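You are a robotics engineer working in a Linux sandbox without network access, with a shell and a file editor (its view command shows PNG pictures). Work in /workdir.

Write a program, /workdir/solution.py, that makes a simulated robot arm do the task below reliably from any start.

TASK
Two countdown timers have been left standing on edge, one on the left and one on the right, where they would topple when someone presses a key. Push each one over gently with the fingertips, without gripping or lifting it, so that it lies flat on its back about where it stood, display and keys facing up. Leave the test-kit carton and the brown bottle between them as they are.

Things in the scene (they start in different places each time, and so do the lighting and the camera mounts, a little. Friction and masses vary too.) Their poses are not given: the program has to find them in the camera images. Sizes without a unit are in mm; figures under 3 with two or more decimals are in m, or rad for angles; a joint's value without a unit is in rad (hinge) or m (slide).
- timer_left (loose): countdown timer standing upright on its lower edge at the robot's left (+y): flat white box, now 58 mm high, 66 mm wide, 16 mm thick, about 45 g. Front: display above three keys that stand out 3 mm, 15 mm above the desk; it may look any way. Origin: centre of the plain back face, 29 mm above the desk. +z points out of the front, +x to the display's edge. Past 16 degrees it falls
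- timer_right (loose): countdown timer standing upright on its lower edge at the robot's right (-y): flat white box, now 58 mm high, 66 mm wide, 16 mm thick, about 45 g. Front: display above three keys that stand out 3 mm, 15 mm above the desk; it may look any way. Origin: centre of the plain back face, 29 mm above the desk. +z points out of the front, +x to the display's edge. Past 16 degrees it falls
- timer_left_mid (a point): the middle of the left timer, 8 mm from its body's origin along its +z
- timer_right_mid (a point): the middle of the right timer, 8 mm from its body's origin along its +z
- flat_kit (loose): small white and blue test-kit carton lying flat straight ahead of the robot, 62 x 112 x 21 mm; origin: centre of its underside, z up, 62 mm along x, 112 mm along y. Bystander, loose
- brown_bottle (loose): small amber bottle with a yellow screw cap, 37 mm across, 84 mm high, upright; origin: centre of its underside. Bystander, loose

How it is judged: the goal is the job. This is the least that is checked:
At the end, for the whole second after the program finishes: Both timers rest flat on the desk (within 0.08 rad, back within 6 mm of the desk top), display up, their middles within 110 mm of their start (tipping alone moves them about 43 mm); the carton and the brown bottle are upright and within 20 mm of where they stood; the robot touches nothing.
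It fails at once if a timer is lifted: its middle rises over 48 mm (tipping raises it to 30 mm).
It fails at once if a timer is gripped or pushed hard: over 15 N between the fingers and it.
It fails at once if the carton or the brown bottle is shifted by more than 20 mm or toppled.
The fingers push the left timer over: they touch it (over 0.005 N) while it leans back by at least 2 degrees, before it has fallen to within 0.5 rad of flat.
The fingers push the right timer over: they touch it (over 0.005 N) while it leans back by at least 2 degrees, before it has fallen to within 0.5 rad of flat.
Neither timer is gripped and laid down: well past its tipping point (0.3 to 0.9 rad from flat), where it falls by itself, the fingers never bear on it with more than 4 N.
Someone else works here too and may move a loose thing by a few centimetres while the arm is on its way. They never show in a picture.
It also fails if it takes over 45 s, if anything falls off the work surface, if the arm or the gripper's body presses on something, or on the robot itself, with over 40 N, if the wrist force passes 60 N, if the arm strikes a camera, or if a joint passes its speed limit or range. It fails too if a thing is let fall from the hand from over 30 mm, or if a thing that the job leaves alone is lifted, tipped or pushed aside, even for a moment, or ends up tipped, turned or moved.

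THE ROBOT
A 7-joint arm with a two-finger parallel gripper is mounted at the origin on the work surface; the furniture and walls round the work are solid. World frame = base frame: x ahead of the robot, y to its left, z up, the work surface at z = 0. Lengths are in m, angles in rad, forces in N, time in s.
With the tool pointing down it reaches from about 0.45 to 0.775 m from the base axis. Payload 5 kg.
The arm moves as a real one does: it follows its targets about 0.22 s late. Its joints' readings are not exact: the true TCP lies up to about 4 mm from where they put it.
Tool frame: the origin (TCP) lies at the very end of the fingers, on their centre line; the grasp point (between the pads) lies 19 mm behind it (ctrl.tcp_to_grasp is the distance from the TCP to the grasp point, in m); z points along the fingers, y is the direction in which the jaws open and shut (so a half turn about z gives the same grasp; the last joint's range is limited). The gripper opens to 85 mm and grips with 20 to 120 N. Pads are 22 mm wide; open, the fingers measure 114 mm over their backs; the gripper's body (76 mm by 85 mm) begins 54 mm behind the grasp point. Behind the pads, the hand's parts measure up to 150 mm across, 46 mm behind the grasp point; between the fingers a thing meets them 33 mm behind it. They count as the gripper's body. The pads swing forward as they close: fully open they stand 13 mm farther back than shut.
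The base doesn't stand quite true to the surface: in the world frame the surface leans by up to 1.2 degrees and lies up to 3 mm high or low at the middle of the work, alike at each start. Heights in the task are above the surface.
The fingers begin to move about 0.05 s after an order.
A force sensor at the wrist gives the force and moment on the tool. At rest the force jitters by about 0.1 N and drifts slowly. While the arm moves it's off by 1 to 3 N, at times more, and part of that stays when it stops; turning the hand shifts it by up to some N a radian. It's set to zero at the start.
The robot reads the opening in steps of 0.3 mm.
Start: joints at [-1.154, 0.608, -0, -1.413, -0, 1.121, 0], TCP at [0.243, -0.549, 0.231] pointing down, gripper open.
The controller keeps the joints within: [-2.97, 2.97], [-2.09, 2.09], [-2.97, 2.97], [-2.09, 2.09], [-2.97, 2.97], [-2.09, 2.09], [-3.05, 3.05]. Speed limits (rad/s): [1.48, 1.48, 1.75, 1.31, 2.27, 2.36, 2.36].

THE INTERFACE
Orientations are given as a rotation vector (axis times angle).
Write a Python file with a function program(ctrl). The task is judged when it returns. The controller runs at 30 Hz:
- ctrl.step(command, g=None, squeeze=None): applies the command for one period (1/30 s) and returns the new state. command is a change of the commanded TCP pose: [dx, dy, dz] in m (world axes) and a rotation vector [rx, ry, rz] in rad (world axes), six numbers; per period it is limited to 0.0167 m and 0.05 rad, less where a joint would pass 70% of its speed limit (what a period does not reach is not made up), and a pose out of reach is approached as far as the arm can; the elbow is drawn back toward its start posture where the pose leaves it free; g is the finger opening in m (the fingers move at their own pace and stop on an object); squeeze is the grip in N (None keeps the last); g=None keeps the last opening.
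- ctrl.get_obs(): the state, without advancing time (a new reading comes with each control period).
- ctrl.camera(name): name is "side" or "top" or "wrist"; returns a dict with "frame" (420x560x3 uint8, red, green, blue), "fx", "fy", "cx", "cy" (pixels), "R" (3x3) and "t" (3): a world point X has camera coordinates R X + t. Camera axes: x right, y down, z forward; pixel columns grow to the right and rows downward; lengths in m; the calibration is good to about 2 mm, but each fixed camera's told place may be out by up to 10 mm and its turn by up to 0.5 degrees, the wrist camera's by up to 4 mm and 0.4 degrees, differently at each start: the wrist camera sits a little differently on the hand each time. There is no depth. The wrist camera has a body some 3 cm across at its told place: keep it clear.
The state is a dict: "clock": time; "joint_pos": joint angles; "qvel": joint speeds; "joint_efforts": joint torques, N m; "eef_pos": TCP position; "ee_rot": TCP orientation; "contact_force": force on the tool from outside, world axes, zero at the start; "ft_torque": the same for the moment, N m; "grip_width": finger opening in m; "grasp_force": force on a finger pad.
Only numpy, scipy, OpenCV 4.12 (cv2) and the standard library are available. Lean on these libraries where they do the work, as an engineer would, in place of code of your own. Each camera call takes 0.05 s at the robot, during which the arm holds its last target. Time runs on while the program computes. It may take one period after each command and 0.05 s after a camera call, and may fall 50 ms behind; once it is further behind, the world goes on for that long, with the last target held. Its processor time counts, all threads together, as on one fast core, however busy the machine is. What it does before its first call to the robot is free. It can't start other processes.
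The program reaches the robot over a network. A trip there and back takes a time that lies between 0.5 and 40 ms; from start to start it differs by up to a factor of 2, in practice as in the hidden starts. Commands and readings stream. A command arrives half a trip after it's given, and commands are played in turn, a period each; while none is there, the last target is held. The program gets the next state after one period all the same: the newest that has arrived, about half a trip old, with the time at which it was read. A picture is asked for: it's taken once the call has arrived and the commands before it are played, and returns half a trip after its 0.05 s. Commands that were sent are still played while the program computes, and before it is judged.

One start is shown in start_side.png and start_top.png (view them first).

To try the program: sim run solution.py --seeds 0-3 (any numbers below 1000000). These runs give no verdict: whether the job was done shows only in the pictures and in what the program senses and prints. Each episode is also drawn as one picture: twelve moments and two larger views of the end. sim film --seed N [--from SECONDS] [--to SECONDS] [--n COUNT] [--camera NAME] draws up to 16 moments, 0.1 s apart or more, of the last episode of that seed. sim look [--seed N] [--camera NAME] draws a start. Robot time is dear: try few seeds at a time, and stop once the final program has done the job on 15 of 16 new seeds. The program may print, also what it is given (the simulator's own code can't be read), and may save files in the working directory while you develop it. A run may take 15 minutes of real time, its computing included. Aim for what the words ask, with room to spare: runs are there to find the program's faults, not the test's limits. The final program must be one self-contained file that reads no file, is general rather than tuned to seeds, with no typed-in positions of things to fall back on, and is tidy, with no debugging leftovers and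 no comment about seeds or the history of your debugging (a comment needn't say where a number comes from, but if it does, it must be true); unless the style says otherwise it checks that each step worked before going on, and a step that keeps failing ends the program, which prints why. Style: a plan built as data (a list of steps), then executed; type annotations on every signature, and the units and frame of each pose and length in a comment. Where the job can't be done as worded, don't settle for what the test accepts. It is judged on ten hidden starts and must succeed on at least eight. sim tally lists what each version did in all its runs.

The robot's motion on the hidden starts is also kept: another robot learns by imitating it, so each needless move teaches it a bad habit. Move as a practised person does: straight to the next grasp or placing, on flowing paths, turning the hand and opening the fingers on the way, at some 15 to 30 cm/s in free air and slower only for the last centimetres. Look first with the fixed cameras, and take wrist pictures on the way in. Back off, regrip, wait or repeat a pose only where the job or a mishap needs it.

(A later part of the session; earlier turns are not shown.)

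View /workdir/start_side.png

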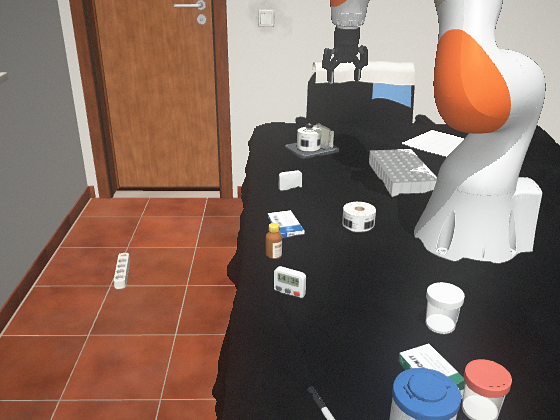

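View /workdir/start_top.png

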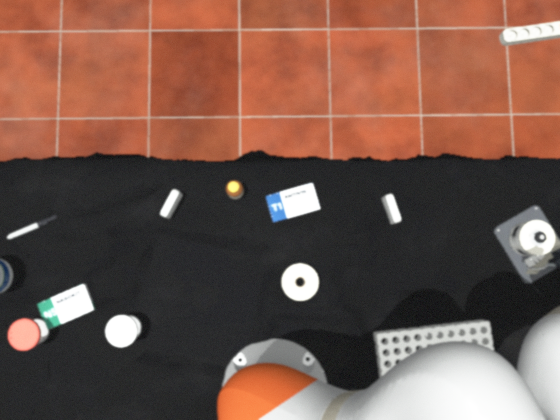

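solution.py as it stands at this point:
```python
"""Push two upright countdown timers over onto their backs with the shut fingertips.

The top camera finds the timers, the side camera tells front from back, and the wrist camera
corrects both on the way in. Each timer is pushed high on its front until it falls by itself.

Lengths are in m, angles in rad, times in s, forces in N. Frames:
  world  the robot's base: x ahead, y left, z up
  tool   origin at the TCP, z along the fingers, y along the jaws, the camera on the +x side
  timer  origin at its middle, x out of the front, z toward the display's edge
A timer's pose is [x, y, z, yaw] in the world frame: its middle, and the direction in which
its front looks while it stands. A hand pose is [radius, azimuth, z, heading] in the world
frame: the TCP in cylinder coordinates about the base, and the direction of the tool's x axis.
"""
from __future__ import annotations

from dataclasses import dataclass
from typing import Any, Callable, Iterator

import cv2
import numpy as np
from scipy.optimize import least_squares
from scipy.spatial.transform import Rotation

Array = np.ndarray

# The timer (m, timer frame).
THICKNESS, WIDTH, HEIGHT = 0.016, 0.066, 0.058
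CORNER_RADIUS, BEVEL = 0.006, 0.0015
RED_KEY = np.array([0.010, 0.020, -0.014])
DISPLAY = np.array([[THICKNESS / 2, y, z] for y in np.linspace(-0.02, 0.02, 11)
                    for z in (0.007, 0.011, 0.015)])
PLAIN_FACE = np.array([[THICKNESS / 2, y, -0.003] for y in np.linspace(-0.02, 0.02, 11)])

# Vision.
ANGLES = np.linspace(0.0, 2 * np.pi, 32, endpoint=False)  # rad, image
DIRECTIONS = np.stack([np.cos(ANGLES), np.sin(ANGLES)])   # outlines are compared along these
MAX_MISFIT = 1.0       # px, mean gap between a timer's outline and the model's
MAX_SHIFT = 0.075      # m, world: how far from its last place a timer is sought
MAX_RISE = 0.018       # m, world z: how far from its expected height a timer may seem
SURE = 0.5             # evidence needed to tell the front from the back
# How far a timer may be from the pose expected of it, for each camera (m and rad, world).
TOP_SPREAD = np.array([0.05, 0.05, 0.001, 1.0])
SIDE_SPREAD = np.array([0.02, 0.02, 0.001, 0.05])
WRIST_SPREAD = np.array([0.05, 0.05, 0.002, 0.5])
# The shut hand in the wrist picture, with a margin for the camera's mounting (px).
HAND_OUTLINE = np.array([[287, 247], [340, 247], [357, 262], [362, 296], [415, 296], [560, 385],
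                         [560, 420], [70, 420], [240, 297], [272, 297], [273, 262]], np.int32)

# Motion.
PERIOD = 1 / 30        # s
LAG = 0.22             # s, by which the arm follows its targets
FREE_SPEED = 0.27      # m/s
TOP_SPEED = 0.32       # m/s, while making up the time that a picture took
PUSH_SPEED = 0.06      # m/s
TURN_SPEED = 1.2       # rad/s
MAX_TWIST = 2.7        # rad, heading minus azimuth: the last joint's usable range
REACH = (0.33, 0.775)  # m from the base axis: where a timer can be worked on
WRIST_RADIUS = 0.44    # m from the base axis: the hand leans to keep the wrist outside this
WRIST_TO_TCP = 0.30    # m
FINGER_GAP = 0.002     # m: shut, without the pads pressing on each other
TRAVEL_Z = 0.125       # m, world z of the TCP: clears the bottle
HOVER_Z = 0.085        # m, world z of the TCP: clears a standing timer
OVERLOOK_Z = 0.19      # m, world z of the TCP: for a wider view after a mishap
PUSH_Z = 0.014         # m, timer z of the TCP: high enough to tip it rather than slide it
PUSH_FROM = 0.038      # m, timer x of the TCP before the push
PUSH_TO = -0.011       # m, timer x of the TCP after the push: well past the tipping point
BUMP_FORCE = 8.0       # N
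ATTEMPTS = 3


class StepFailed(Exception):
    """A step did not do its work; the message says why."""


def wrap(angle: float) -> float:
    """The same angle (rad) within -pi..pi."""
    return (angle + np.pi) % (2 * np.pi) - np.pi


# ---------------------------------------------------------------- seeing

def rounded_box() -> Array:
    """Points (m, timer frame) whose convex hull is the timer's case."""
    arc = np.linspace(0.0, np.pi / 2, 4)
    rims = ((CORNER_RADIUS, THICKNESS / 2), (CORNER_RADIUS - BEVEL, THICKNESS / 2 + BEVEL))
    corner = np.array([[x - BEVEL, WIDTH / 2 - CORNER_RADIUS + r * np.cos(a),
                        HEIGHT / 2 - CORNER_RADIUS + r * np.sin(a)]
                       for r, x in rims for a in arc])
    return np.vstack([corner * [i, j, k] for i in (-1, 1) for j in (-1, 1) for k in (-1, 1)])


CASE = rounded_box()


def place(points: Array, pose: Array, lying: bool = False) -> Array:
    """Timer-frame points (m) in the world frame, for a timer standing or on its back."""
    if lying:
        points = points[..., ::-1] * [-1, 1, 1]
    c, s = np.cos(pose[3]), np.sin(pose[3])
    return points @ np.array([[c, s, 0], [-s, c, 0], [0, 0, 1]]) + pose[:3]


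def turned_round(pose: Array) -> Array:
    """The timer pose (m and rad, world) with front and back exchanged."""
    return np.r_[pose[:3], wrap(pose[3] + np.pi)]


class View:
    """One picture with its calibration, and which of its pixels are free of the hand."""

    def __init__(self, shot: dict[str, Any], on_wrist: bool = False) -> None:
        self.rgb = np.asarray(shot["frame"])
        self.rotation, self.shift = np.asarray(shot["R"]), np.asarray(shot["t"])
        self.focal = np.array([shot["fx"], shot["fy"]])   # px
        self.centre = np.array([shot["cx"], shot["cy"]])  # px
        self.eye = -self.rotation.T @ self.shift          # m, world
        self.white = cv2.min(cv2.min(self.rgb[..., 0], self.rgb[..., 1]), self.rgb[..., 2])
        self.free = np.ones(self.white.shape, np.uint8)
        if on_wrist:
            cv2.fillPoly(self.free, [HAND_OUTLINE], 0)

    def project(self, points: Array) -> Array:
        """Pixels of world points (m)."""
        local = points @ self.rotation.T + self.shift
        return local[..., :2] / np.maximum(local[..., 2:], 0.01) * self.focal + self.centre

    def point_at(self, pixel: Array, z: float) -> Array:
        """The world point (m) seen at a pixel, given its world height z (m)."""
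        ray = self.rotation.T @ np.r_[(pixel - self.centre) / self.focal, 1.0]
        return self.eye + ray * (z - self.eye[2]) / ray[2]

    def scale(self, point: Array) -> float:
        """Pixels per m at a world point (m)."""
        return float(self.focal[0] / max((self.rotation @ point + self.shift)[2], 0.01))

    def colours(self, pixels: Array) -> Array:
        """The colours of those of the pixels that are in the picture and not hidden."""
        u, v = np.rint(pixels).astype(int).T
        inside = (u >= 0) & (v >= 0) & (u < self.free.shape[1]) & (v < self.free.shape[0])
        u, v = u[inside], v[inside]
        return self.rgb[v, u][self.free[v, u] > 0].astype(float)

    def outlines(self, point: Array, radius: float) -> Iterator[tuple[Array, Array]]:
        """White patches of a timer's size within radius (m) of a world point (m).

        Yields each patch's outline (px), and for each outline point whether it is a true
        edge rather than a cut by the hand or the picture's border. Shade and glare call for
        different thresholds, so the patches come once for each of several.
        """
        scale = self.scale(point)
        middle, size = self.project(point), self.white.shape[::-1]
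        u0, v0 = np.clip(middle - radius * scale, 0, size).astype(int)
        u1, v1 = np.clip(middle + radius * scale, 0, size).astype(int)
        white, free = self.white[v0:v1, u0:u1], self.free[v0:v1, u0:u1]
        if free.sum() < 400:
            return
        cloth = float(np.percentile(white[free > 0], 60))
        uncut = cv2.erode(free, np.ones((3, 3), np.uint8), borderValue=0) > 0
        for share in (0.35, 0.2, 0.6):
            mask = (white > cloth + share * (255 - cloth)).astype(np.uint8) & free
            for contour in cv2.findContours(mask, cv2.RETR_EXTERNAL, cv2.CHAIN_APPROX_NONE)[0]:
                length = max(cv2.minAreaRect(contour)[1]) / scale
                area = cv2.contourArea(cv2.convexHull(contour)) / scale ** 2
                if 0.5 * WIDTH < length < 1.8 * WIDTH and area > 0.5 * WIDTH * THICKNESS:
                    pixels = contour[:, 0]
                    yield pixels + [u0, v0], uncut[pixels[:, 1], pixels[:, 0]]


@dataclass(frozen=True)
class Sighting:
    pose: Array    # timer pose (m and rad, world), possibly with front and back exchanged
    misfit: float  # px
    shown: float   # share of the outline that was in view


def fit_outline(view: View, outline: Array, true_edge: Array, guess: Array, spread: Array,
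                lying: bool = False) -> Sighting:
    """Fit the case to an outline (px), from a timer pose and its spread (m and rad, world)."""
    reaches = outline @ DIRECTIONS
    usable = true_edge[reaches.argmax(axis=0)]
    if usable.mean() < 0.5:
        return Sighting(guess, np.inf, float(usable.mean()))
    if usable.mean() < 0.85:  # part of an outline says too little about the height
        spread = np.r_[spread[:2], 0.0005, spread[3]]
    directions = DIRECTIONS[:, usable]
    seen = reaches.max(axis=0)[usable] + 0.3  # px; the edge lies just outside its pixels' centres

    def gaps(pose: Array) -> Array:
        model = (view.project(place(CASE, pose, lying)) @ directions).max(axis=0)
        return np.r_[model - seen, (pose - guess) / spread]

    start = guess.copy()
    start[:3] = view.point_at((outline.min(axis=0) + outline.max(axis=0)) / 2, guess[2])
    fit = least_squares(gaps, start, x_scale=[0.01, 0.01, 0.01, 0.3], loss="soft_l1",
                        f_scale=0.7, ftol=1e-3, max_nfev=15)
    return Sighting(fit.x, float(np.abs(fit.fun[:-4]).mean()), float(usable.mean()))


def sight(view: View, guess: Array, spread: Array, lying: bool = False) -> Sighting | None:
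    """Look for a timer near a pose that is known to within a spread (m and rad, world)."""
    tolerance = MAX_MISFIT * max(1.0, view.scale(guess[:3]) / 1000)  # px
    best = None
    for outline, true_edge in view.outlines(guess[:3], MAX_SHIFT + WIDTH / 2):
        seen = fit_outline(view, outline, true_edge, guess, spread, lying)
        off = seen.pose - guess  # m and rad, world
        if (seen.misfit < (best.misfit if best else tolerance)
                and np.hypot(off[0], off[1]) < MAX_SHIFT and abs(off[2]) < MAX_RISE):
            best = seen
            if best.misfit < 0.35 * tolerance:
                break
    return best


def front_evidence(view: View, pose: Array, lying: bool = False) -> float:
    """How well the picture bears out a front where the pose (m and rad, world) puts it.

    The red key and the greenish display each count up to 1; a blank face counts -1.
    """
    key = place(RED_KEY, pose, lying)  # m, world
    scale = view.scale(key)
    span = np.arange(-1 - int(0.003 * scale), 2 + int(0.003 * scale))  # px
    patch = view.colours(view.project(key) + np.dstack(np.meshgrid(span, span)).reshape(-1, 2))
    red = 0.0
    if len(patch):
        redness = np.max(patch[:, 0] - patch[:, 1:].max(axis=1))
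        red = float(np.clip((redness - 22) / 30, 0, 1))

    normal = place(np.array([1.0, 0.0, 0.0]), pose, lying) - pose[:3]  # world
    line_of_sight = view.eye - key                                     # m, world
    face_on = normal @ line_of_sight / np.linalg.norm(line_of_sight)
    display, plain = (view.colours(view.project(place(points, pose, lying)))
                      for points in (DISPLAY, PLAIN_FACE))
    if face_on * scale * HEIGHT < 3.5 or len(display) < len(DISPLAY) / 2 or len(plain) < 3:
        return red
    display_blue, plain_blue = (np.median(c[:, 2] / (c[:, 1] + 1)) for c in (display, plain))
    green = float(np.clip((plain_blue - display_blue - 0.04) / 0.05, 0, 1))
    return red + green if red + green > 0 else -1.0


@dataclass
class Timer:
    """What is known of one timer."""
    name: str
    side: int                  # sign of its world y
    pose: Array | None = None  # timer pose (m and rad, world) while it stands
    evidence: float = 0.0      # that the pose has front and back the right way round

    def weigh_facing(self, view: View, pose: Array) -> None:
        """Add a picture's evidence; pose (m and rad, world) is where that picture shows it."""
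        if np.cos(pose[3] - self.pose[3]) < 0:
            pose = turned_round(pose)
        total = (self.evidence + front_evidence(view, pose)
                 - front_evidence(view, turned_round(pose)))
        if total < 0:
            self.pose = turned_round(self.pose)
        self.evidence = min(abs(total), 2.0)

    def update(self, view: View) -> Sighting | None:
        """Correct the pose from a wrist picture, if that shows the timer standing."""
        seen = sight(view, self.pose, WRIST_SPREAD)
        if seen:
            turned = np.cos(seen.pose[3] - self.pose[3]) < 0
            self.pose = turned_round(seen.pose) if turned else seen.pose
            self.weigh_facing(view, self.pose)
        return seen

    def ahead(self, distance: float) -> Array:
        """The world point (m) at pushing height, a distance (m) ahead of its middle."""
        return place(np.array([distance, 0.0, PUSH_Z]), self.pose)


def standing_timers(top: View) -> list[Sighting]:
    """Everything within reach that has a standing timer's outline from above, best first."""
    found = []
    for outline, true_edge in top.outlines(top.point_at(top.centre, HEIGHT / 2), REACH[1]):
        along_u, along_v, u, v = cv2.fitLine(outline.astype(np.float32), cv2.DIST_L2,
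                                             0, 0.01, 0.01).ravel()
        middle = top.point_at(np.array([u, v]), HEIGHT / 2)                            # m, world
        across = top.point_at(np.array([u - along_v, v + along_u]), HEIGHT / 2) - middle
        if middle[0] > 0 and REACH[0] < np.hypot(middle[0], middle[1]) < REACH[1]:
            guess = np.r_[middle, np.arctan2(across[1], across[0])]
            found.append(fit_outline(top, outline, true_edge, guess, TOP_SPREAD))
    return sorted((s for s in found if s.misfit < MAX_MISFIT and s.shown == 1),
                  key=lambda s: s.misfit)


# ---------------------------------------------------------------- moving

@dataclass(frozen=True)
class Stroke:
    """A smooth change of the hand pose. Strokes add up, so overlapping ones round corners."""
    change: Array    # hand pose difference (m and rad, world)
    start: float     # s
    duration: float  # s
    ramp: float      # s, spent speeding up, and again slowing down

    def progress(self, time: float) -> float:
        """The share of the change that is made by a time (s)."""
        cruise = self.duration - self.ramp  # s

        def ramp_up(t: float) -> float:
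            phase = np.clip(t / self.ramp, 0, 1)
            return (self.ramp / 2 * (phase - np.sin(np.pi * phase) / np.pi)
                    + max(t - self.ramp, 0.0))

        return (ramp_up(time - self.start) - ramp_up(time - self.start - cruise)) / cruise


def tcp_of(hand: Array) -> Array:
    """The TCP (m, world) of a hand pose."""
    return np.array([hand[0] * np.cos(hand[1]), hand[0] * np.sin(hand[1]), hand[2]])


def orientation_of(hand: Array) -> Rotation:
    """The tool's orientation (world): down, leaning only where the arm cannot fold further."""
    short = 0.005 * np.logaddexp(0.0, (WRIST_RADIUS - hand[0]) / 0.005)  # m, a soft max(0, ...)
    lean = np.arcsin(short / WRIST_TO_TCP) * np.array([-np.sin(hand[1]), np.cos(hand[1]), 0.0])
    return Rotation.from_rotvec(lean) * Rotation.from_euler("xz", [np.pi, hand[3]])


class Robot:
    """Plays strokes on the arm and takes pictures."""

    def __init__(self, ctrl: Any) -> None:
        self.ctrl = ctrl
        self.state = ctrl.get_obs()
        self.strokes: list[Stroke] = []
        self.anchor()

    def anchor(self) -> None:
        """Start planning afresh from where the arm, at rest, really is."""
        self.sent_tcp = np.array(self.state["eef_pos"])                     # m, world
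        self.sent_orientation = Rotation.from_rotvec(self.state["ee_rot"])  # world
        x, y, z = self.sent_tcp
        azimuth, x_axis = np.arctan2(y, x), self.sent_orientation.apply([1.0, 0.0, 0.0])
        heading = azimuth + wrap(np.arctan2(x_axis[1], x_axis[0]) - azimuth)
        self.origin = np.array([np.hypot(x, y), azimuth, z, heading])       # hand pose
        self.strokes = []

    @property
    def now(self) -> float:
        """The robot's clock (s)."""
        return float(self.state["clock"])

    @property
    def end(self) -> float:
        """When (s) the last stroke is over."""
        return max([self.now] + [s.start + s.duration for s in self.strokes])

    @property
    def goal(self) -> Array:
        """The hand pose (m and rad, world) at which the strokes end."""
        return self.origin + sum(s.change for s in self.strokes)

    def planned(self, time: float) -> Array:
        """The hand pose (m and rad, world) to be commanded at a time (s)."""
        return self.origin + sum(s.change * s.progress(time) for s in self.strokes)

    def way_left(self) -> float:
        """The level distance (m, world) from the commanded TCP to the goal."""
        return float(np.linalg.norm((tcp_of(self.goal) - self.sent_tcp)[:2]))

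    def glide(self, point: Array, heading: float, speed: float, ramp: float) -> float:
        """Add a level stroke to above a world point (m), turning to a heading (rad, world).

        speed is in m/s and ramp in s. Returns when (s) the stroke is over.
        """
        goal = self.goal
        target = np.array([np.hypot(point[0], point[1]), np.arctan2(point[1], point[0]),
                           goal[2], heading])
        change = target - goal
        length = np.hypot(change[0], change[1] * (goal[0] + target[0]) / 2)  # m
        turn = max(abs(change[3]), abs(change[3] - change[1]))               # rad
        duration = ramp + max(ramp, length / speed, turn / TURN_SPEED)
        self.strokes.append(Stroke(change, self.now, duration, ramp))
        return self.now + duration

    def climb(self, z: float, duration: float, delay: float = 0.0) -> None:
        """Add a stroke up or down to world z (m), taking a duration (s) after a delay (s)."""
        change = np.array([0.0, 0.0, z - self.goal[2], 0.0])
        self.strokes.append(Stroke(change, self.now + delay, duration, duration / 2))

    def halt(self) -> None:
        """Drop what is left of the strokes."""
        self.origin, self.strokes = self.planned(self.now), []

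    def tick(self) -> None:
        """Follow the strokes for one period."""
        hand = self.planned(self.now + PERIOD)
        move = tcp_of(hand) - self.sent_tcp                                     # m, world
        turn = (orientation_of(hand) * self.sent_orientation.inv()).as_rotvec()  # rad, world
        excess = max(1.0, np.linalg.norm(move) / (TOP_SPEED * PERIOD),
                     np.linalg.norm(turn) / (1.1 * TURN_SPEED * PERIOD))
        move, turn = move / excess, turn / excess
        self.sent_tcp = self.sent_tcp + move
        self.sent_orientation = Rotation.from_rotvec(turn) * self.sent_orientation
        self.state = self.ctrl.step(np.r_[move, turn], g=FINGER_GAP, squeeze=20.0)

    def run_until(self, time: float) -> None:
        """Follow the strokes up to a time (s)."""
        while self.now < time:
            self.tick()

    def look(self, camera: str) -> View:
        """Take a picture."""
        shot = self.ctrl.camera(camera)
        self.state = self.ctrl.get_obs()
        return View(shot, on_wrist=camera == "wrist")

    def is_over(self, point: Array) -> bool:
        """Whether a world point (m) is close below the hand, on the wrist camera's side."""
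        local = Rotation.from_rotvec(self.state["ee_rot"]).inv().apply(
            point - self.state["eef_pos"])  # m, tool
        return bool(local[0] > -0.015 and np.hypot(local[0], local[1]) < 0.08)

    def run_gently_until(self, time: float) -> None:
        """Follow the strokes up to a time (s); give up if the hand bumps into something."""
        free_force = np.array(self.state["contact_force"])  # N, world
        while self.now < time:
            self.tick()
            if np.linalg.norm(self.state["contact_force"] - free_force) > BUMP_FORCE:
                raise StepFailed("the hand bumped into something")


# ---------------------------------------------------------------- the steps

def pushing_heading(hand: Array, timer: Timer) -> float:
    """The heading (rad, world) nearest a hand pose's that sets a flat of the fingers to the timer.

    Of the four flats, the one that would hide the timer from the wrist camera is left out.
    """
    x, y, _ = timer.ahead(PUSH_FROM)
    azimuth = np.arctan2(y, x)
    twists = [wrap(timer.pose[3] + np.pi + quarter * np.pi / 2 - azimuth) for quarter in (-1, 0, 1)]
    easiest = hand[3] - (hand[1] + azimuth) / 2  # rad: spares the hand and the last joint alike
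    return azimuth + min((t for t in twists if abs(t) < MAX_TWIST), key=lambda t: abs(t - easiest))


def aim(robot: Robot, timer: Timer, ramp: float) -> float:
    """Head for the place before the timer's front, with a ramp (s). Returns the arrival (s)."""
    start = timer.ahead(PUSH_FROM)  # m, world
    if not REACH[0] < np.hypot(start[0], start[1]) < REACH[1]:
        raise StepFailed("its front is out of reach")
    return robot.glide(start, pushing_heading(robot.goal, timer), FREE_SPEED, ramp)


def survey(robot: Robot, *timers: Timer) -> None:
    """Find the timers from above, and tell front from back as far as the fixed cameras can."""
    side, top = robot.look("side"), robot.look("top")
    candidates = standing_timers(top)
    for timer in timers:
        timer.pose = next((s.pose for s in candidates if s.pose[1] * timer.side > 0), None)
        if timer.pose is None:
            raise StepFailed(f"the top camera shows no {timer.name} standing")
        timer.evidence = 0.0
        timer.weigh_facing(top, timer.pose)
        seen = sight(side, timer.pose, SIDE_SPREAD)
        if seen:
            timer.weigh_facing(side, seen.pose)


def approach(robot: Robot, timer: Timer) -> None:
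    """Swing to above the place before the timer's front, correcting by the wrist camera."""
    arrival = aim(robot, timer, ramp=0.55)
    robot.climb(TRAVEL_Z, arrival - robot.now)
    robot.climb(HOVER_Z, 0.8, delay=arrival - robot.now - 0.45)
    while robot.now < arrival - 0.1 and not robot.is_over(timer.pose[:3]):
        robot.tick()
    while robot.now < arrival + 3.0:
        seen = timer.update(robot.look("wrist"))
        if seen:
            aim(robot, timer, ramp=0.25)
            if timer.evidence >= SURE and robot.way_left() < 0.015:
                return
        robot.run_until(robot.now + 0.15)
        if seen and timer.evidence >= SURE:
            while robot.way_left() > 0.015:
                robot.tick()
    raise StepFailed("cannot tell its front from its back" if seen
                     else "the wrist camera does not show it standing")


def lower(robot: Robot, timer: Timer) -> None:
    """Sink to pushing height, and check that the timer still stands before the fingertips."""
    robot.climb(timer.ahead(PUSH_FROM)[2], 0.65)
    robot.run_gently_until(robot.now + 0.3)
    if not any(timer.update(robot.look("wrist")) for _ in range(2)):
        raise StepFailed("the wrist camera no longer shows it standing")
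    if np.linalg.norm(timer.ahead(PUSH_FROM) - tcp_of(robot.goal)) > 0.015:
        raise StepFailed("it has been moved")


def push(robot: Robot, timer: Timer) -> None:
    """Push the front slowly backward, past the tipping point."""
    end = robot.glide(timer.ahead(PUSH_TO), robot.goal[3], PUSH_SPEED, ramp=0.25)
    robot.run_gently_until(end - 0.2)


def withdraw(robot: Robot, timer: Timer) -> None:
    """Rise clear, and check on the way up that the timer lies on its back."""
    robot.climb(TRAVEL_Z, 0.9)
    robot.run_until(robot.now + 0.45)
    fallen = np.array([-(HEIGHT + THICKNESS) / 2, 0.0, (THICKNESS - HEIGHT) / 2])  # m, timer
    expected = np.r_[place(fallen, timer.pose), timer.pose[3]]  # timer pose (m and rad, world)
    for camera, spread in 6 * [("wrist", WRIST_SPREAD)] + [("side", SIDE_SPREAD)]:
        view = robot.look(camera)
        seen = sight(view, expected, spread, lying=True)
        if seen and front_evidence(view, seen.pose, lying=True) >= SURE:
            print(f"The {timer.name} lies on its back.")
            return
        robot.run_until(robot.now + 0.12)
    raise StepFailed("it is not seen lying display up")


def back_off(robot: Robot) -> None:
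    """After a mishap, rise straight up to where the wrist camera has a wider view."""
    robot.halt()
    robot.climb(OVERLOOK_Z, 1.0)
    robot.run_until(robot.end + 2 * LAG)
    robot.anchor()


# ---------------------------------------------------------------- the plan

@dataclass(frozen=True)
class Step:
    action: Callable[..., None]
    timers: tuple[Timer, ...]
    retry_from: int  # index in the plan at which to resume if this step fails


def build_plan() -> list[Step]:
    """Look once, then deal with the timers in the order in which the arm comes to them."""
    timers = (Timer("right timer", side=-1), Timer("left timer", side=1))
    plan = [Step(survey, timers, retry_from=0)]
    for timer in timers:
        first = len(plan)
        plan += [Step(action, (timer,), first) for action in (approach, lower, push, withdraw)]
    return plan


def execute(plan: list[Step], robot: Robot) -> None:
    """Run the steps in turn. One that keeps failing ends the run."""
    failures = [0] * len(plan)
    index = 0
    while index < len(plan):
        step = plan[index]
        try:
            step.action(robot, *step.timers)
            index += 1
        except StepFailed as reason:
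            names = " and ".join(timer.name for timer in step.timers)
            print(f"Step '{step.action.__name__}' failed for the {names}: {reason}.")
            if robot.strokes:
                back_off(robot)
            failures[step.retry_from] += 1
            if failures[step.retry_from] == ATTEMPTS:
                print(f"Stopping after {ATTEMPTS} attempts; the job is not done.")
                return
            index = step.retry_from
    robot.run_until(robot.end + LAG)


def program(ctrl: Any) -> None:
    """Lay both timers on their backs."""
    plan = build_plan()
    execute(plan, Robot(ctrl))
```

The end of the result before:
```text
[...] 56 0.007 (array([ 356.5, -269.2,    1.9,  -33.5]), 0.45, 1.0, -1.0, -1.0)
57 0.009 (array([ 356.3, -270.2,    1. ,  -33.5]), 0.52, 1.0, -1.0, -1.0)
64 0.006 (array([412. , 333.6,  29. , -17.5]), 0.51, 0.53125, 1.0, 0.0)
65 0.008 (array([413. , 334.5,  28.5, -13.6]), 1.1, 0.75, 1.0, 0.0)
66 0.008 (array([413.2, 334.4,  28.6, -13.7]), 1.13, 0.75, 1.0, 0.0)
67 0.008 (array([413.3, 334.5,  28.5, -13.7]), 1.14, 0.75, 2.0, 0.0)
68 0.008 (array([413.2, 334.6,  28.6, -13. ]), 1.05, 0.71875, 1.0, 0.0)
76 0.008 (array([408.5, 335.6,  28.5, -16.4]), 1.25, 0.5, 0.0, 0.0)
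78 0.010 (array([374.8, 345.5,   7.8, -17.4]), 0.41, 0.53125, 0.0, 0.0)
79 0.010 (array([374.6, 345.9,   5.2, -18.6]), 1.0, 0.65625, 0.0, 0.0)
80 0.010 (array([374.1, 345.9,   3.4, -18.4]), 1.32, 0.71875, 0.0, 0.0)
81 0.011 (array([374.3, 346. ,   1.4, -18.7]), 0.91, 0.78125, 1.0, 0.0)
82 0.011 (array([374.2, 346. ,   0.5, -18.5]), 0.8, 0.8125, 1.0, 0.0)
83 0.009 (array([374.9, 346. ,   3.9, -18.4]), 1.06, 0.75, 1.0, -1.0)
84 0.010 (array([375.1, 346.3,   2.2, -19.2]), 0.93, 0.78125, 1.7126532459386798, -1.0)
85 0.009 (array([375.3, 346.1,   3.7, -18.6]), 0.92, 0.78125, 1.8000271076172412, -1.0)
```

```bash
cd /workdir; python - <<'E'
s=open('solution.py').read()
def rep(a,b):
    global s
    assert s.count(a)==1,a
    s=s.replace(a,b)
rep('''        model = (view.project(place(CASE, pose, lying)) @ directions).max(axis=0)
        return np.r_[model - seen, (pose - guess) / spread]
''','''        whole = place(CASE, pose, lying)  # m, world
        above_folds = np.maximum(whole, [-np.inf, -np.inf, whole[:, 2].min() + FOLD_HEIGHT])
        most, least = ((view.project(p) @ directions).max(axis=0) for p in (whole, above_folds))
        return np.r_[np.clip(seen, least, most) - seen, (pose - guess) / spread]
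''')
rep('''SURE = 0.5 ''','''FOLD_HEIGHT = 0.008    # m above the desk: the cloth's folds may hide this much of a timer
SURE = 0.5 ''')
open('solution.py','w').write(s)
E
python t3.py | sed 's/np.float64//g' | grep -v None
```

```text
0 0.061 [((-0.24), 0.25), ((-0.24), 0.26), ((0.26), 0.3), ((0.26), 0.41), ((-0.24), 0.98)]
    [ 0.428  0.256  0.029 -3.043] top 0.0 0.0 side [-0.008  0.02  -0.     0.004] 0.64 0.0 1.9855278270857266 0.014
    [ 0.424 -0.239  0.029 -1.695] top 0.0 -1.0 side [-0.004  0.031 -0.     0.022] 0.44 0.0 -1.0 0.015
1 0.053 [((-0.25), 0.29), ((0.27), 0.57), ((-0.25), 0.6)]
    [ 0.41   0.267  0.029 -2.54 ] top -1.0 0.0 side [ 0.003  0.018 -0.    -0.052] 0.47 0.0 2.0 0.011
    [ 0.427 -0.249  0.029 -2.824] top 0.0 0.8666666666666667 side [ 0.004  0.034 -0.    -0.016] 0.39 0.0 2.0 0.010
2 0.061 [((0.34), 0.37), ((-0.27), 0.41)]
    [0.407 0.344 0.029 2.813] top 0.0 0.9333333333333333 side [ 0.005 -0.012 -0.     0.011] 0.66 -1.0 1.0 0.007
    [ 0.383 -0.274  0.029  2.552] top 0.7 0.0 side [ 0.003 -0.018 -0.     0.066] 0.28 2.0 0.0 0.003
3 0.062 [((0.24), 0.22), ((-0.29), 0.22), ((0.24), 0.5), ((-0.29), 0.67)]
    [ 0.378  0.238  0.029 -2.628] top 1.0 0.0 side [-0.001  0.003 -0.    -0.036] 0.22 0.0 -1.0 0.003
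    [ 0.39  -0.292  0.029 -2.117] top 0.0 1.0 side [-0.004 -0.015 -0.    -0.041] 0.23 0.0 2.0 0.006
4 0.061 [((-0.28), 0.31), ((0.29), 0.39), ((0.29), 1.0)]
    [ 0.429  0.289  0.029 -2.62 ] top -1.0 0.0 side [ 0.008  0.006 -0.    -0.031] 0.68 0.0 2.0 0.006
    [ 0.405 -0.285  0.029 -1.999] top 0.0 1.0 side [ 0.015  0.012 -0.    -0.064] 0.68 0.0 2.0 0.008
5 0.053 [((0.33), 0.41), ((-0.29), 0.86)]
    [0.421 0.326 0.029 1.745] top 0.0 -1.0 none
    [ 0.389 -0.294  0.029 -2.865] top 0.0 0.23333333333333334 side [ 0.003  0.003 -0.    -0.022] 0.59 0.0 1.5072054527750731 0.004
6 0.045 [((-0.26), 0.41), ((0.27), 0.43), ((0.27), 0.95)]
    [0.401 0.266 0.029 2.332] top 0.0 0.0 side [-0.     0.01  -0.     0.032] 0.37 2.0 0.0 0.007
    [ 0.429 -0.263  0.029  2.086] top 0.7666666666666667 0.0 side [-0.005  0.01  -0.     0.045] 0.28 2.0 0.0 0.005
7 0.065 [((0.34), 0.46), ((-0.25), 0.55), ((-0.25), 0.89)]
    [ 0.414  0.338  0.029 -1.707] top -1.0 0.0 side [ 0.     0.003 -0.001 -0.12 ] 0.79 0.0 2.0 0.008
    [ 0.403 -0.245  0.029  2.018] top -1.0 0.0 side [ 0.     0.005 -0.     0.099] 0.33 -1.0 0.0 0.007
8 0.057 [((-0.29), 0.34), ((0.33), 0.53), ((-0.3), 0.92)]
    [0.4   0.33  0.029 1.781] top 0.0 0.9 side [-0.006 -0.015 -0.     0.031] 0.51 -1.0 0.0 0.008
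    [ 0.418 -0.295  0.029  2.34 ] top 1.0 0.0 side [-0.006 -0.028  0.     0.047] 0.22 2.0 0.0 0.019
9 0.054 [((-0.23), 0.34), ((0.25), 0.38), ((-0.23), 0.85), ((0.25), 0.94)]
    [0.438 0.252 0.029 1.715] top 0.0 1.0 side [-0.007  0.024 -0.001  0.065] 0.78 -1.0 0.0 0.020
    [ 0.435 -0.232  0.029  2.596] top -1.0 0.0 side [-0.002  0.042 -0.     0.073] 0.43 -1.0 0.0 0.010
10 0.054 [((-0.33), 0.15), ((0.26), 0.22), ((0.26), 0.42), ((-0.33), 0.8)]
    [ 0.433  0.256  0.029 -2.214] top -1.0 0.0 side [ 0.001  0.017 -0.    -0.026] 0.4 0.0 1.7215314157688375 0.016
    [ 0.409 -0.327  0.029  2.145] top -1.0 0.0 side [ 0.004  0.023 -0.     0.028] 0.26 -1.0 0.0 0.005
11 0.051 [((-0.22), 0.3), ((0.28), 0.55), ((-0.22), 0.8)]
    [ 0.383  0.283  0.029 -2.944] top 0.0 0.0 side [ 0.025 -0.003 -0.    -0.01 ] 0.29 0.0 2.0 0.006
    [ 0.383 -0.224  0.029 -2.306] top 0.0 1.0 side [ 0.028 -0.009 -0.    -0.026] 0.45 0.0 2.0 0.012
0 0.008 (array([ 392.3, -270.3,   19. ,  -33.5]), 0.19, 1.0, -1.0, 0.9666666666666667)
1 0.009 (array([ 392.4, -269.6,   18.4,  -33.7]), 0.21, 1.0, -1.0, 0.7333333333333333)
2 0.008 (array([ 393.1, -268.5,   16.8,  -33.6]), 0.2, 1.0, -1.0, 1.0)
3 0.004 (array([ 392.8, -269.4,   17.4,  -33.3]), 0.19, 1.0, -1.0, 1.0)
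10 0.005 (array([ 390.8, -283.3,   29. ,  -30.5]), 0.29, 0.53125, -1.0, 0.0)
11 0.003 (array([ 391.9, -284.6,   28.9,  -32.8]), 0.36, 0.59375, -1.0, 0.0)
12 0.009 (array([ 392.1, -285.5,   28.9,  -33.6]), 0.55, 0.6875, -1.0, 0.0)
13 0.010 (array([ 392. , -285.2,   28.8,  -33.6]), 0.52, 0.65625, -1.0, 0.0)
14 0.009 (array([ 391.8, -285.1,   28.9,  -33. ]), 0.52, 0.625, -1.0, 0.0)
15 0.010 (array([ 391.7, -284.8,   28.8,  -32.6]), 0.71, 0.65625, -1.0, 0.0)
16 0.004 (array([ 391.4, -284.4,   25.8,  -33.4]), 0.46, 0.75, -1.0, 0.0)
17 0.011 (array([ 391.8, -285.1,   28.7,  -33.8]), 0.75, 0.625, -1.0, 0.0)
18 0.005 (array([ 389.6, -283.6,   28.9,  -28. ]), 0.54, 0.53125, -1.0, 0.0)
19 0.004 (array([ 389.5, -283.5,   28.9,  -27.8]), 0.49, 0.53125, -1.0, 0.0)
20 0.009 (array([ 391.5, -285.2,   28.8,  -32.9]), 0.52, 0.6875, -1.0, 0.0)
21 0.010 (array([ 391.7, -284.1,   24.4,  -33.1]), 0.56, 0.8125, -1.0, 0.0)
22 0.009 (array([ 391.7, -285.3,   26.3,  -33.3]), 0.49, 0.84375, -1.0, 0.0)
23 0.004 (array([ 392.1, -285.5,   24.9,  -33.5]), 0.19, 0.875, -1.0, 0.0)
24 0.004 (array([ 392.2, -286.3,   24.4,  -33.5]), 0.17, 1.0, 0.0, 0.0)
25 0.005 (array([ 392.2, -287.5,   24.9,  -33.2]), 0.23, 1.0, 0.0, 1.0)
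26 0.004 (array([ 392.1, -288.6,   25.2,  -32.8]), 0.25, 1.0, 0.0, 1.0)
27 0.004 (array([ 391.6, -289.7,   26.3,  -32.7]), 0.28, 1.0, 0.0, 2.0)
28 0.004 (array([ 391.1, -290.2,   26. ,  -32.8]), 0.27, 1.0, 0.0, 2.0)
29 0.005 (array([ 390.4, -290.8,   26.6,  -32.7]), 0.23, 1.0, 0.0, 2.0)
30 0.004 (array([ 390.1, -291.3,   26. ,  -32.8]), 0.18, 1.0, 0.0, 2.0)
31 0.004 (array([ 389.8, -291.5,   26.1,  -33.1]), 0.18, 1.0, 0.0, 2.0)
32 0.003 (array([ 389.6, -291.7,   25.7,  -33.3]), 0.23, 1.0, 0.0, 2.0)
33 0.003 (array([ 389.5, -291.8,   26. ,  -33.4]), 0.21, 1.0, 0.0, 2.0)
34 0.003 (array([ 389.6, -291.7,   26. ,  -32.9]), 0.29, 1.0, 0.0, 2.0)
35 0.004 (array([ 389.5, -291.7,   26.5,  -33. ]), 0.21, 1.0, 0.0, 2.0)
36 0.004 (array([ 389.5, -291.8,   26.4,  -33.2]), 0.29, 1.0, 0.0, 2.0)
37 0.003 (array([ 389.5, -291.8,   26.7,  -33.3]), 0.31, 1.0, 0.0, 2.0)
38 0.005 (array([ 389.5, -291.8,   26.9,  -32.9]), 0.38, 1.0, 0.0, 2.0)
39 0.004 (array([ 389.5, -291.8,   26.8,  -32.8]), 0.32, 1.0, 0.0, 2.0)
40 0.004 (array([ 389.4, -291.9,   26.9,  -33. ]), 0.37, 1.0, 0.0, 2.0)
41 0.004 (array([ 389.4, -291.9,   26.9,  -33.2]), 0.34, 0.96875, 0.0, 2.0)
42 0.011 (array([ 388.3, -290.7,   25.4,  -33.7]), 1.44, 0.875, 0.0, 2.0)
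44 0.004 (array([ 353.5, -269. ,    6.1,  -32.4]), 0.44, 1.0, -1.0, -1.0)
45 0.003 (array([ 353.7, -269.2,    6.6,  -32.4]), 0.36, 0.875, -1.0, -1.0)
46 0.003 (array([ 353.7, -269.2,    7.5,  -32.5]), 0.41, 0.84375, -1.0, -1.0)
47 0.003 (array([ 353.8, -269.1,    7.5,  -33.3]), 0.45, 0.84375, -1.0, -1.0)
48 0.003 (array([ 353.8, -269.1,    6.6,  -32.4]), 0.4, 1.0, -1.0, -1.0)
49 0.003 (array([ 353.7, -268.9,    6.4,  -32.5]), 0.42, 1.0, -1.0, -1.0)
50 0.003 (array([ 353.8, -269. ,    5.7,  -33.1]), 0.38, 1.0, -1.0, -1.0)
51 0.003 (array([ 353.9, -269. ,    5. ,  -33.3]), 0.34, 1.0, -1.0, -1.0)
52 0.003 (array([ 353.9, -269. ,    4.6,  -32.6]), 0.28, 1.0, -1.0, -1.0)
53 0.003 (array([ 354.1, -269. ,    4.7,  -32.5]), 0.35, 1.0, -1.0, -1.0)
54 0.003 (array([ 354.4, -268.9,    4.5,  -32.6]), 0.29, 1.0, -1.0, -1.0)
55 0.003 (array([ 355.5, -268.8,    3.2,  -32.7]), 0.39, 1.0, -1.0, -1.0)
56 0.003 (array([ 356.3, -268.8,    2.8,  -33.3]), 0.37, 1.0, -1.0, -1.0)
57 0.004 (array([ 356.1, -269.2,    2.5,  -33.6]), 0.33, 1.0, -1.0, -1.0)
64 0.009 (array([412.5, 333.3,  28.9, -18.7]), 0.28, 0.53125, 1.0, 0.0)
65 0.011 (array([413.6, 334.2,  28.6, -14.2]), 0.82, 0.75, 2.0, 0.0)
66 0.010 (array([413.8, 334.1,  28.6, -14.4]), 0.86, 0.75, 2.0, 0.0)
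67 0.011 (array([414. , 334.1,  28.5, -14.7]), 0.85, 0.75, 2.0, 0.0)
68 0.010 (array([413.4, 334.5,  28.7, -12.9]), 0.74, 0.71875, 1.0, 0.0)
76 0.012 (array([409.1, 335.8,  28.6, -15.4]), 1.08, 0.5, 0.0, 0.0)
78 0.012 (array([375.5, 345.4,   7.8, -17.2]), 0.21, 0.53125, 0.0, 0.0)
79 0.015 (array([375.8, 346.1,   5.8, -20.7]), 0.56, 0.65625, 0.0, 0.0)
80 0.015 (array([375.3, 345.7,   2.7, -19.2]), 0.77, 0.71875, 0.0, 0.0)
81 0.012 (array([375.9, 345.7,   2.9, -19.1]), 0.54, 0.78125, 1.0, 0.0)
82 0.014 (array([375.4, 345.8,   1.4, -18.9]), 0.52, 0.78125, 1.0, 0.0)
83 0.011 (array([375.8, 345.8,   3.5, -18.7]), 0.73, 0.75, 1.0, -1.0)
84 0.013 (array([376.2, 346. ,   2.8, -19.2]), 0.63, 0.78125, 1.730925086643562, -1.0)
85 0.012 (array([376.4, 345.9,   3.7, -18.8]), 0.65, 0.78125, 1.7027981333829187, -1.0)
```

```bash
cd /workdir; sed -i 's/SIDE_SPREAD = np.array(\[0.02, 0.02, 0.001, 0.05\])/SIDE_SPREAD = np.array([0.03, 0.03, 0.0015, 0.05])/' solution.py; cat solution.py wrap.py > dev.py; sim run dev.py --seeds 0-3
cat > rep.py <<'E'
import pickle,glob,sys,cv2,numpy as np
F=sorted(glob.glob('logs/*.pkl'))[-int(sys.argv[1]):]
rows=[]
for f in F:
    L=pickle.load(open(f,'rb')); S=L['steps']
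    t=np.array([o['clock'] for c,o in S]);P=np.array([o['eef_pos'] for c,o in S]);Q=np.array([o['joint_pos'] for c,o in S]);Fo=np.array([o['contact_force'] for c,o in S])
    k=np.r_[True,np.diff(t)>0];t,P,Q,Fo=t[k],P[k],Q[k],Fo[k]
    v=np.linalg.norm(np.diff(P,axis=0),axis=1)/np.diff(t)
    im=np.full((210,700,3),255,np.uint8)
    for y in(.1,.2,.3): cv2.line(im,(0,int(205-y*550)),(700,int(205-y*550)),(220,220,220))
    for x in range(14): cv2.line(im,(x*60,0),(x*60,210),(230,230,230))
    for c in L['shots']: x=int(c['obs']['clock']*60); cv2.line(im,(x,0),(x,15),(0,150,0))
    cv2.polylines(im,[np.c_[t[1:]*60,205-v*550].astype(np.int32)],0,(255,0,0)); cv2.polylines(im,[np.c_[t*60,205-P[:,2]*550].astype(np.int32)],0,(0,0,255))
    cv2.polylines(im,[np.c_[t*60,105-Q[:,6]*33].astype(np.int32)],0,(150,150,0))
    xy=np.full((210,420,3),255,np.uint8); cv2.polylines(xy,[np.c_[170-P[:,1]*420,205-(P[:,0]-.15)*420].astype(np.int32)],0,(0,0,0))
    e=[cv2.resize(c['frame'],(280,210),interpolation=cv2.INTER_AREA) for c in L['end']]
    rows.append(np.hstack([im,xy]+e[:1]+e[2:]))
    print(f,'T %.1f'%t[-1],'q4min %.2f'%Q[:,3].min(),'|q7| %.2f'%abs(Q[:,6]).max(),'Fmax %.1f'%np.linalg.norm(Fo,axis=1).max(),'drift',((P[0]+sum(c[:3] for c,o in S)-P[-1])*1e3).round(1))
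cv2.imwrite('pics/rep.png',np.vstack(rows)[...,::-1])
E
python rep.py 4
```

View /workdir/pics/rep.png

```text
seed 0: ran (10.77 s, 0.07 s of it while the program computed)
  peaks (forces smoothed over 0.04 s; joint_speed as a share of its limit): {'wrist_N': 1.94, 'joint_speed': 0.31}
  printed:
    The right timer lies on its back.
    The left timer lies on its back.
     e0.0 e-1.0
    0.22 top tcp[ 243 -549  231] lying=0 d[-4 31 -1  1] z28 yaw-96 mis0.43 sh1.00 e0.0 e-1.0 e0.0 e0.0
    0.22 top tcp[ 243 -549  231] lying=0 d[-8 18 -1  0] z28 yaw-174 mis0.62 sh1.00 e0.0 e2.0
    1.83 wrist tcp[ 413 -299  127] lying=0 d[-12   1  -5   0] z24 yaw-97 mis0.26 sh1.00 e2.0 e0.0
    2.21 wrist tcp[ 416 -278   90] lying=0 d[-1 -2  0  0] z24 yaw-98 mis0.19 sh1.00 e1.0 e0.0
    3.62 wrist tcp[ 413 -230   62] lying=1 d[ 0  0  0 -1] z3 yaw-98 mis0.42 sh0.78 e1.4
    5.91 wrist tcp[480 220 124] lying=0 d[ -7 -10  -6   0] z23 yaw6 mis0.33 sh1.00 e2.0 e0.0
    6.28 wrist tcp[465 255  96] lying=0 d[ 1 -1 -2  0] z21 yaw6 mis0.26 sh1.00 e1.0 e0.0
    7.70 wrist tcp[411 243  61] lying=1 d[-1  0  0 -1] z1 yaw5 mis0.36 sh0.78 e0.3
    7.92 wrist tcp[411 243  91] lying=1 d[-1  0  0 -1] z0 yaw5 mis0.33 sh0.78 e0.4
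    8.12 wrist tcp[411 243 116] lying=1 d[-1  0  0 -1] z0 yaw5 mis0.28 sh1.00 e0.3
    8.34 wrist tcp[411 243 124] lying=1 d[-1  0  0 -1] z-0 yaw5 mis0.28 sh1.00 e0.4
    8.56 wrist tcp[411 243 125] lying=1 d[-1  0  0 -1] z0 yaw5 mis0.33 sh1.00 e0.4
    8.77 wrist tcp[411 243 125] lying=1 d[-1  0  0 -1] z0 yaw5 mis0.31 sh1.00 e0.4
    8.98 side tcp[411 243 125] lying=1 d[-5 19 -1 -2] z-0 yaw4 mis0.32 sh1.00 e2.0
seed 1: ran (11.22 s, 0.05 s of it while the program computed)
  peaks (forces smoothed over 0.04 s; joint_speed as a share of its limit): {'wrist_N': 2.1, 'joint_speed': 0.41}
  printed:
    The right timer lies on its back.
    The left timer lies on its back.
     e0.7 e0.0
    0.22 top tcp[ 243 -549  231] lying=0 d[  3 -19   0   4] z29 yaw150 mis0.29 sh1.00 e2.0 e0.0 e0.0 e0.9
    0.22 top tcp[ 243 -549  231] lying=0 d[  5 -13  -1   1] z28 yaw-18 mis0.63 sh1.00 e1.0 e-1.0
    1.64 wrist tcp[ 347 -312  141] lying=0 d[ 3 -7 -6  0] z23 yaw147 mis0.31 sh1.00 e0.0 e-1.0
    1.90 wrist tcp[ 351 -270  124] lying=0 d[-1 -2  0  0] z23 yaw147 mis0.39 sh1.00 e0.0 e-1.0
    2.29 wrist tcp[ 354 -260   85] lying=0 d[ 0 -1  2  0] z24 yaw147 mis0.39 sh1.00 e0.0 e-1.0
    3.76 wrist tcp[ 394 -289   61] lying=1 d[ 0 -1 -1  0] z2 yaw148 mis0.47 sh1.00 e2.0
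    6.72 wrist tcp[455 311 122] lying=0 d[  2 -19 -10   1] z19 yaw-18 mis0.33 sh1.00 e1.7 e0.0
    6.98 wrist tcp[445 328 106] lying=0 d[ 1 -1  0  0] z19 yaw-18 mis0.29 sh0.88 e1.0 e0.0
    7.24 wrist tcp[444 322  89] lying=0 d[0 0 0 0] z19 yaw-19 mis0.16 sh0.84 e1.0 e0.0
    7.63 wrist tcp[446 313  78] lying=0 d[0 1 1 0] z20 yaw-18 mis0.29 sh1.00 e1.0 e0.0
    9.07 wrist tcp[400 328  58] lying=1 d[-1  0  1 -1] z-1 yaw-20 mis0.34 sh0.78 e2.0
seed 2: ran (10.84 s, 0.06 s of it while the program computed)
  peaks (forces smoothed over 0.04 s; joint_speed as a share of its limit): {'wrist_N': 1.57, 'joint_speed': 0.35}; upsets: ['timer_left was moved 19 mm at 6.2 s']
  printed:
    The right timer lies on its back.
    The left timer lies on its back.
     e0.0 e0.8
    0.21 top tcp[ 243 -549  231] lying=0 d[ 5 33 -1  0] z28 yaw17 mis0.39 sh1.00 e2.0 e0.0 e-1.0 e0.0
    0.21 top tcp[ 243 -549  231] lying=0 d[ 3 17 -1 -3] z28 yaw32 mis0.47 sh1.00 e2.0 e0.0
    2.12 wrist tcp[ 459 -252  122] lying=0 d[-13   3  -3   1] z26 yaw18 mis0.98 sh0.78 e1.0 e0.0
    2.51 wrist tcp[ 459 -237   86] lying=0 d[-2  0 -4  0] z21 yaw19 mis0.42 sh0.94 e2.0 e0.0
    3.99 wrist tcp[ 400 -249   62] lying=1 d[-2 -1  0  1] z0 yaw19 mis0.34 sh0.75 e-1.0
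    4.21 wrist tcp[ 400 -249   91] lying=1 d[-1 -1  0  1] z0 yaw20 mis0.32 sh0.75 e1.0
    6.86 wrist tcp[449 274 119] lying=0 d[  3 -14  -8  -2] z21 yaw33 mis0.61 sh0.84 e2.0 e0.0
    7.24 wrist tcp[442 285  85] lying=0 d[ 0 -1 -1  0] z20 yaw33 mis0.32 sh0.94 e2.0 e0.0
    8.69 wrist tcp[404 247  59] lying=1 d[-2  0  0  0] z-1 yaw33 mis0.23 sh0.72 e-1.0
    8.91 wrist tcp[404 247  89] lying=1 d[-2  0  0  0] z-1 yaw32 mis0.24 sh0.75 e1.0
seed 3: ran (10.51 s, 0.06 s of it while the program computed)
  peaks (forces smoothed over 0.04 s; joint_speed as a share of its limit): {'wrist_N': 1.97, 'joint_speed': 0.34}; upsets: ['timer_left was moved 25 mm at 5.3 s']
  printed:
    The right timer lies on its back.
    The left timer lies on its back.
     e0.0 e1.0
    0.23 top tcp[ 243 -549  231] lying=0 d[ -4 -16   0  -2] z29 yaw56 mis0.23 sh1.00 e2.0 e0.0 e1.0 e0.0
    0.23 top tcp[ 243 -549  231] lying=0 d[-1  2  0 -2] z29 yaw-153 mis0.22 sh1.00 e0.0 e-1.0
    1.88 wrist tcp[ 405 -285  129] lying=0 d[-6 11  0 -2] z29 yaw56 mis0.07 sh0.50 e1.0 e0.0
    2.27 wrist tcp[ 409 -259   91] lying=0 d[-2 -2 -5  1] z24 yaw57 mis0.70 sh0.78 e2.0 e0.0
    3.77 wrist tcp[ 377 -292   64] lying=1 d[-2 -2  0  0] z3 yaw57 mis0.36 sh0.75 e1.0
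    6.13 wrist tcp[374 181 125] lying=0 d[-16  26  -7  -1] z22 yaw-151 mis0.30 sh1.00 e0.0 e-1.0
    6.50 wrist tcp[346 221 108] lying=0 d[ 1 -2  0  0] z22 yaw-151 mis0.40 sh1.00 e0.0 e-1.0
    6.89 wrist tcp[331 243  80] lying=0 d[ 1 -1  0  0] z23 yaw-151 mis0.49 sh1.00 e0.0 e-1.0
    8.35 wrist tcp[374 267  59] lying=1 d[ 1  0 -1  0] z1 yaw-151 mis0.46 sh1.00 e2.0
seed 0 drawn, picture: /workdir/pics/film_17_0.png
seed 1 drawn, picture: /workdir/pics/film_17_1.png
seed 2 drawn, picture: /workdir/pics/film_17_2.png
seed 3 drawn, picture: /workdir/pics/film_17_3.png
4 run
logs/1799214827.030.pkl T 9.6 q4min -2.00 |q7| 0.46 Fmax 8.1 drift [-0.2 -0.1  2.8]
logs/1799214827.112.pkl T 8.9 q4min -2.01 |q7| 0.38 Fmax 2.9 drift [-0.2 -0.   2.7]
logs/1799214828.064.pkl T 9.2 q4min -1.91 |q7| 1.00 Fmax 10.1 drift [0. 0. 0.]
logs/1799214829.240.pkl T 9.3 q4min -1.92 |q7| 1.61 Fmax 2.3 drift [-0.2 -0.1  2.7]
```

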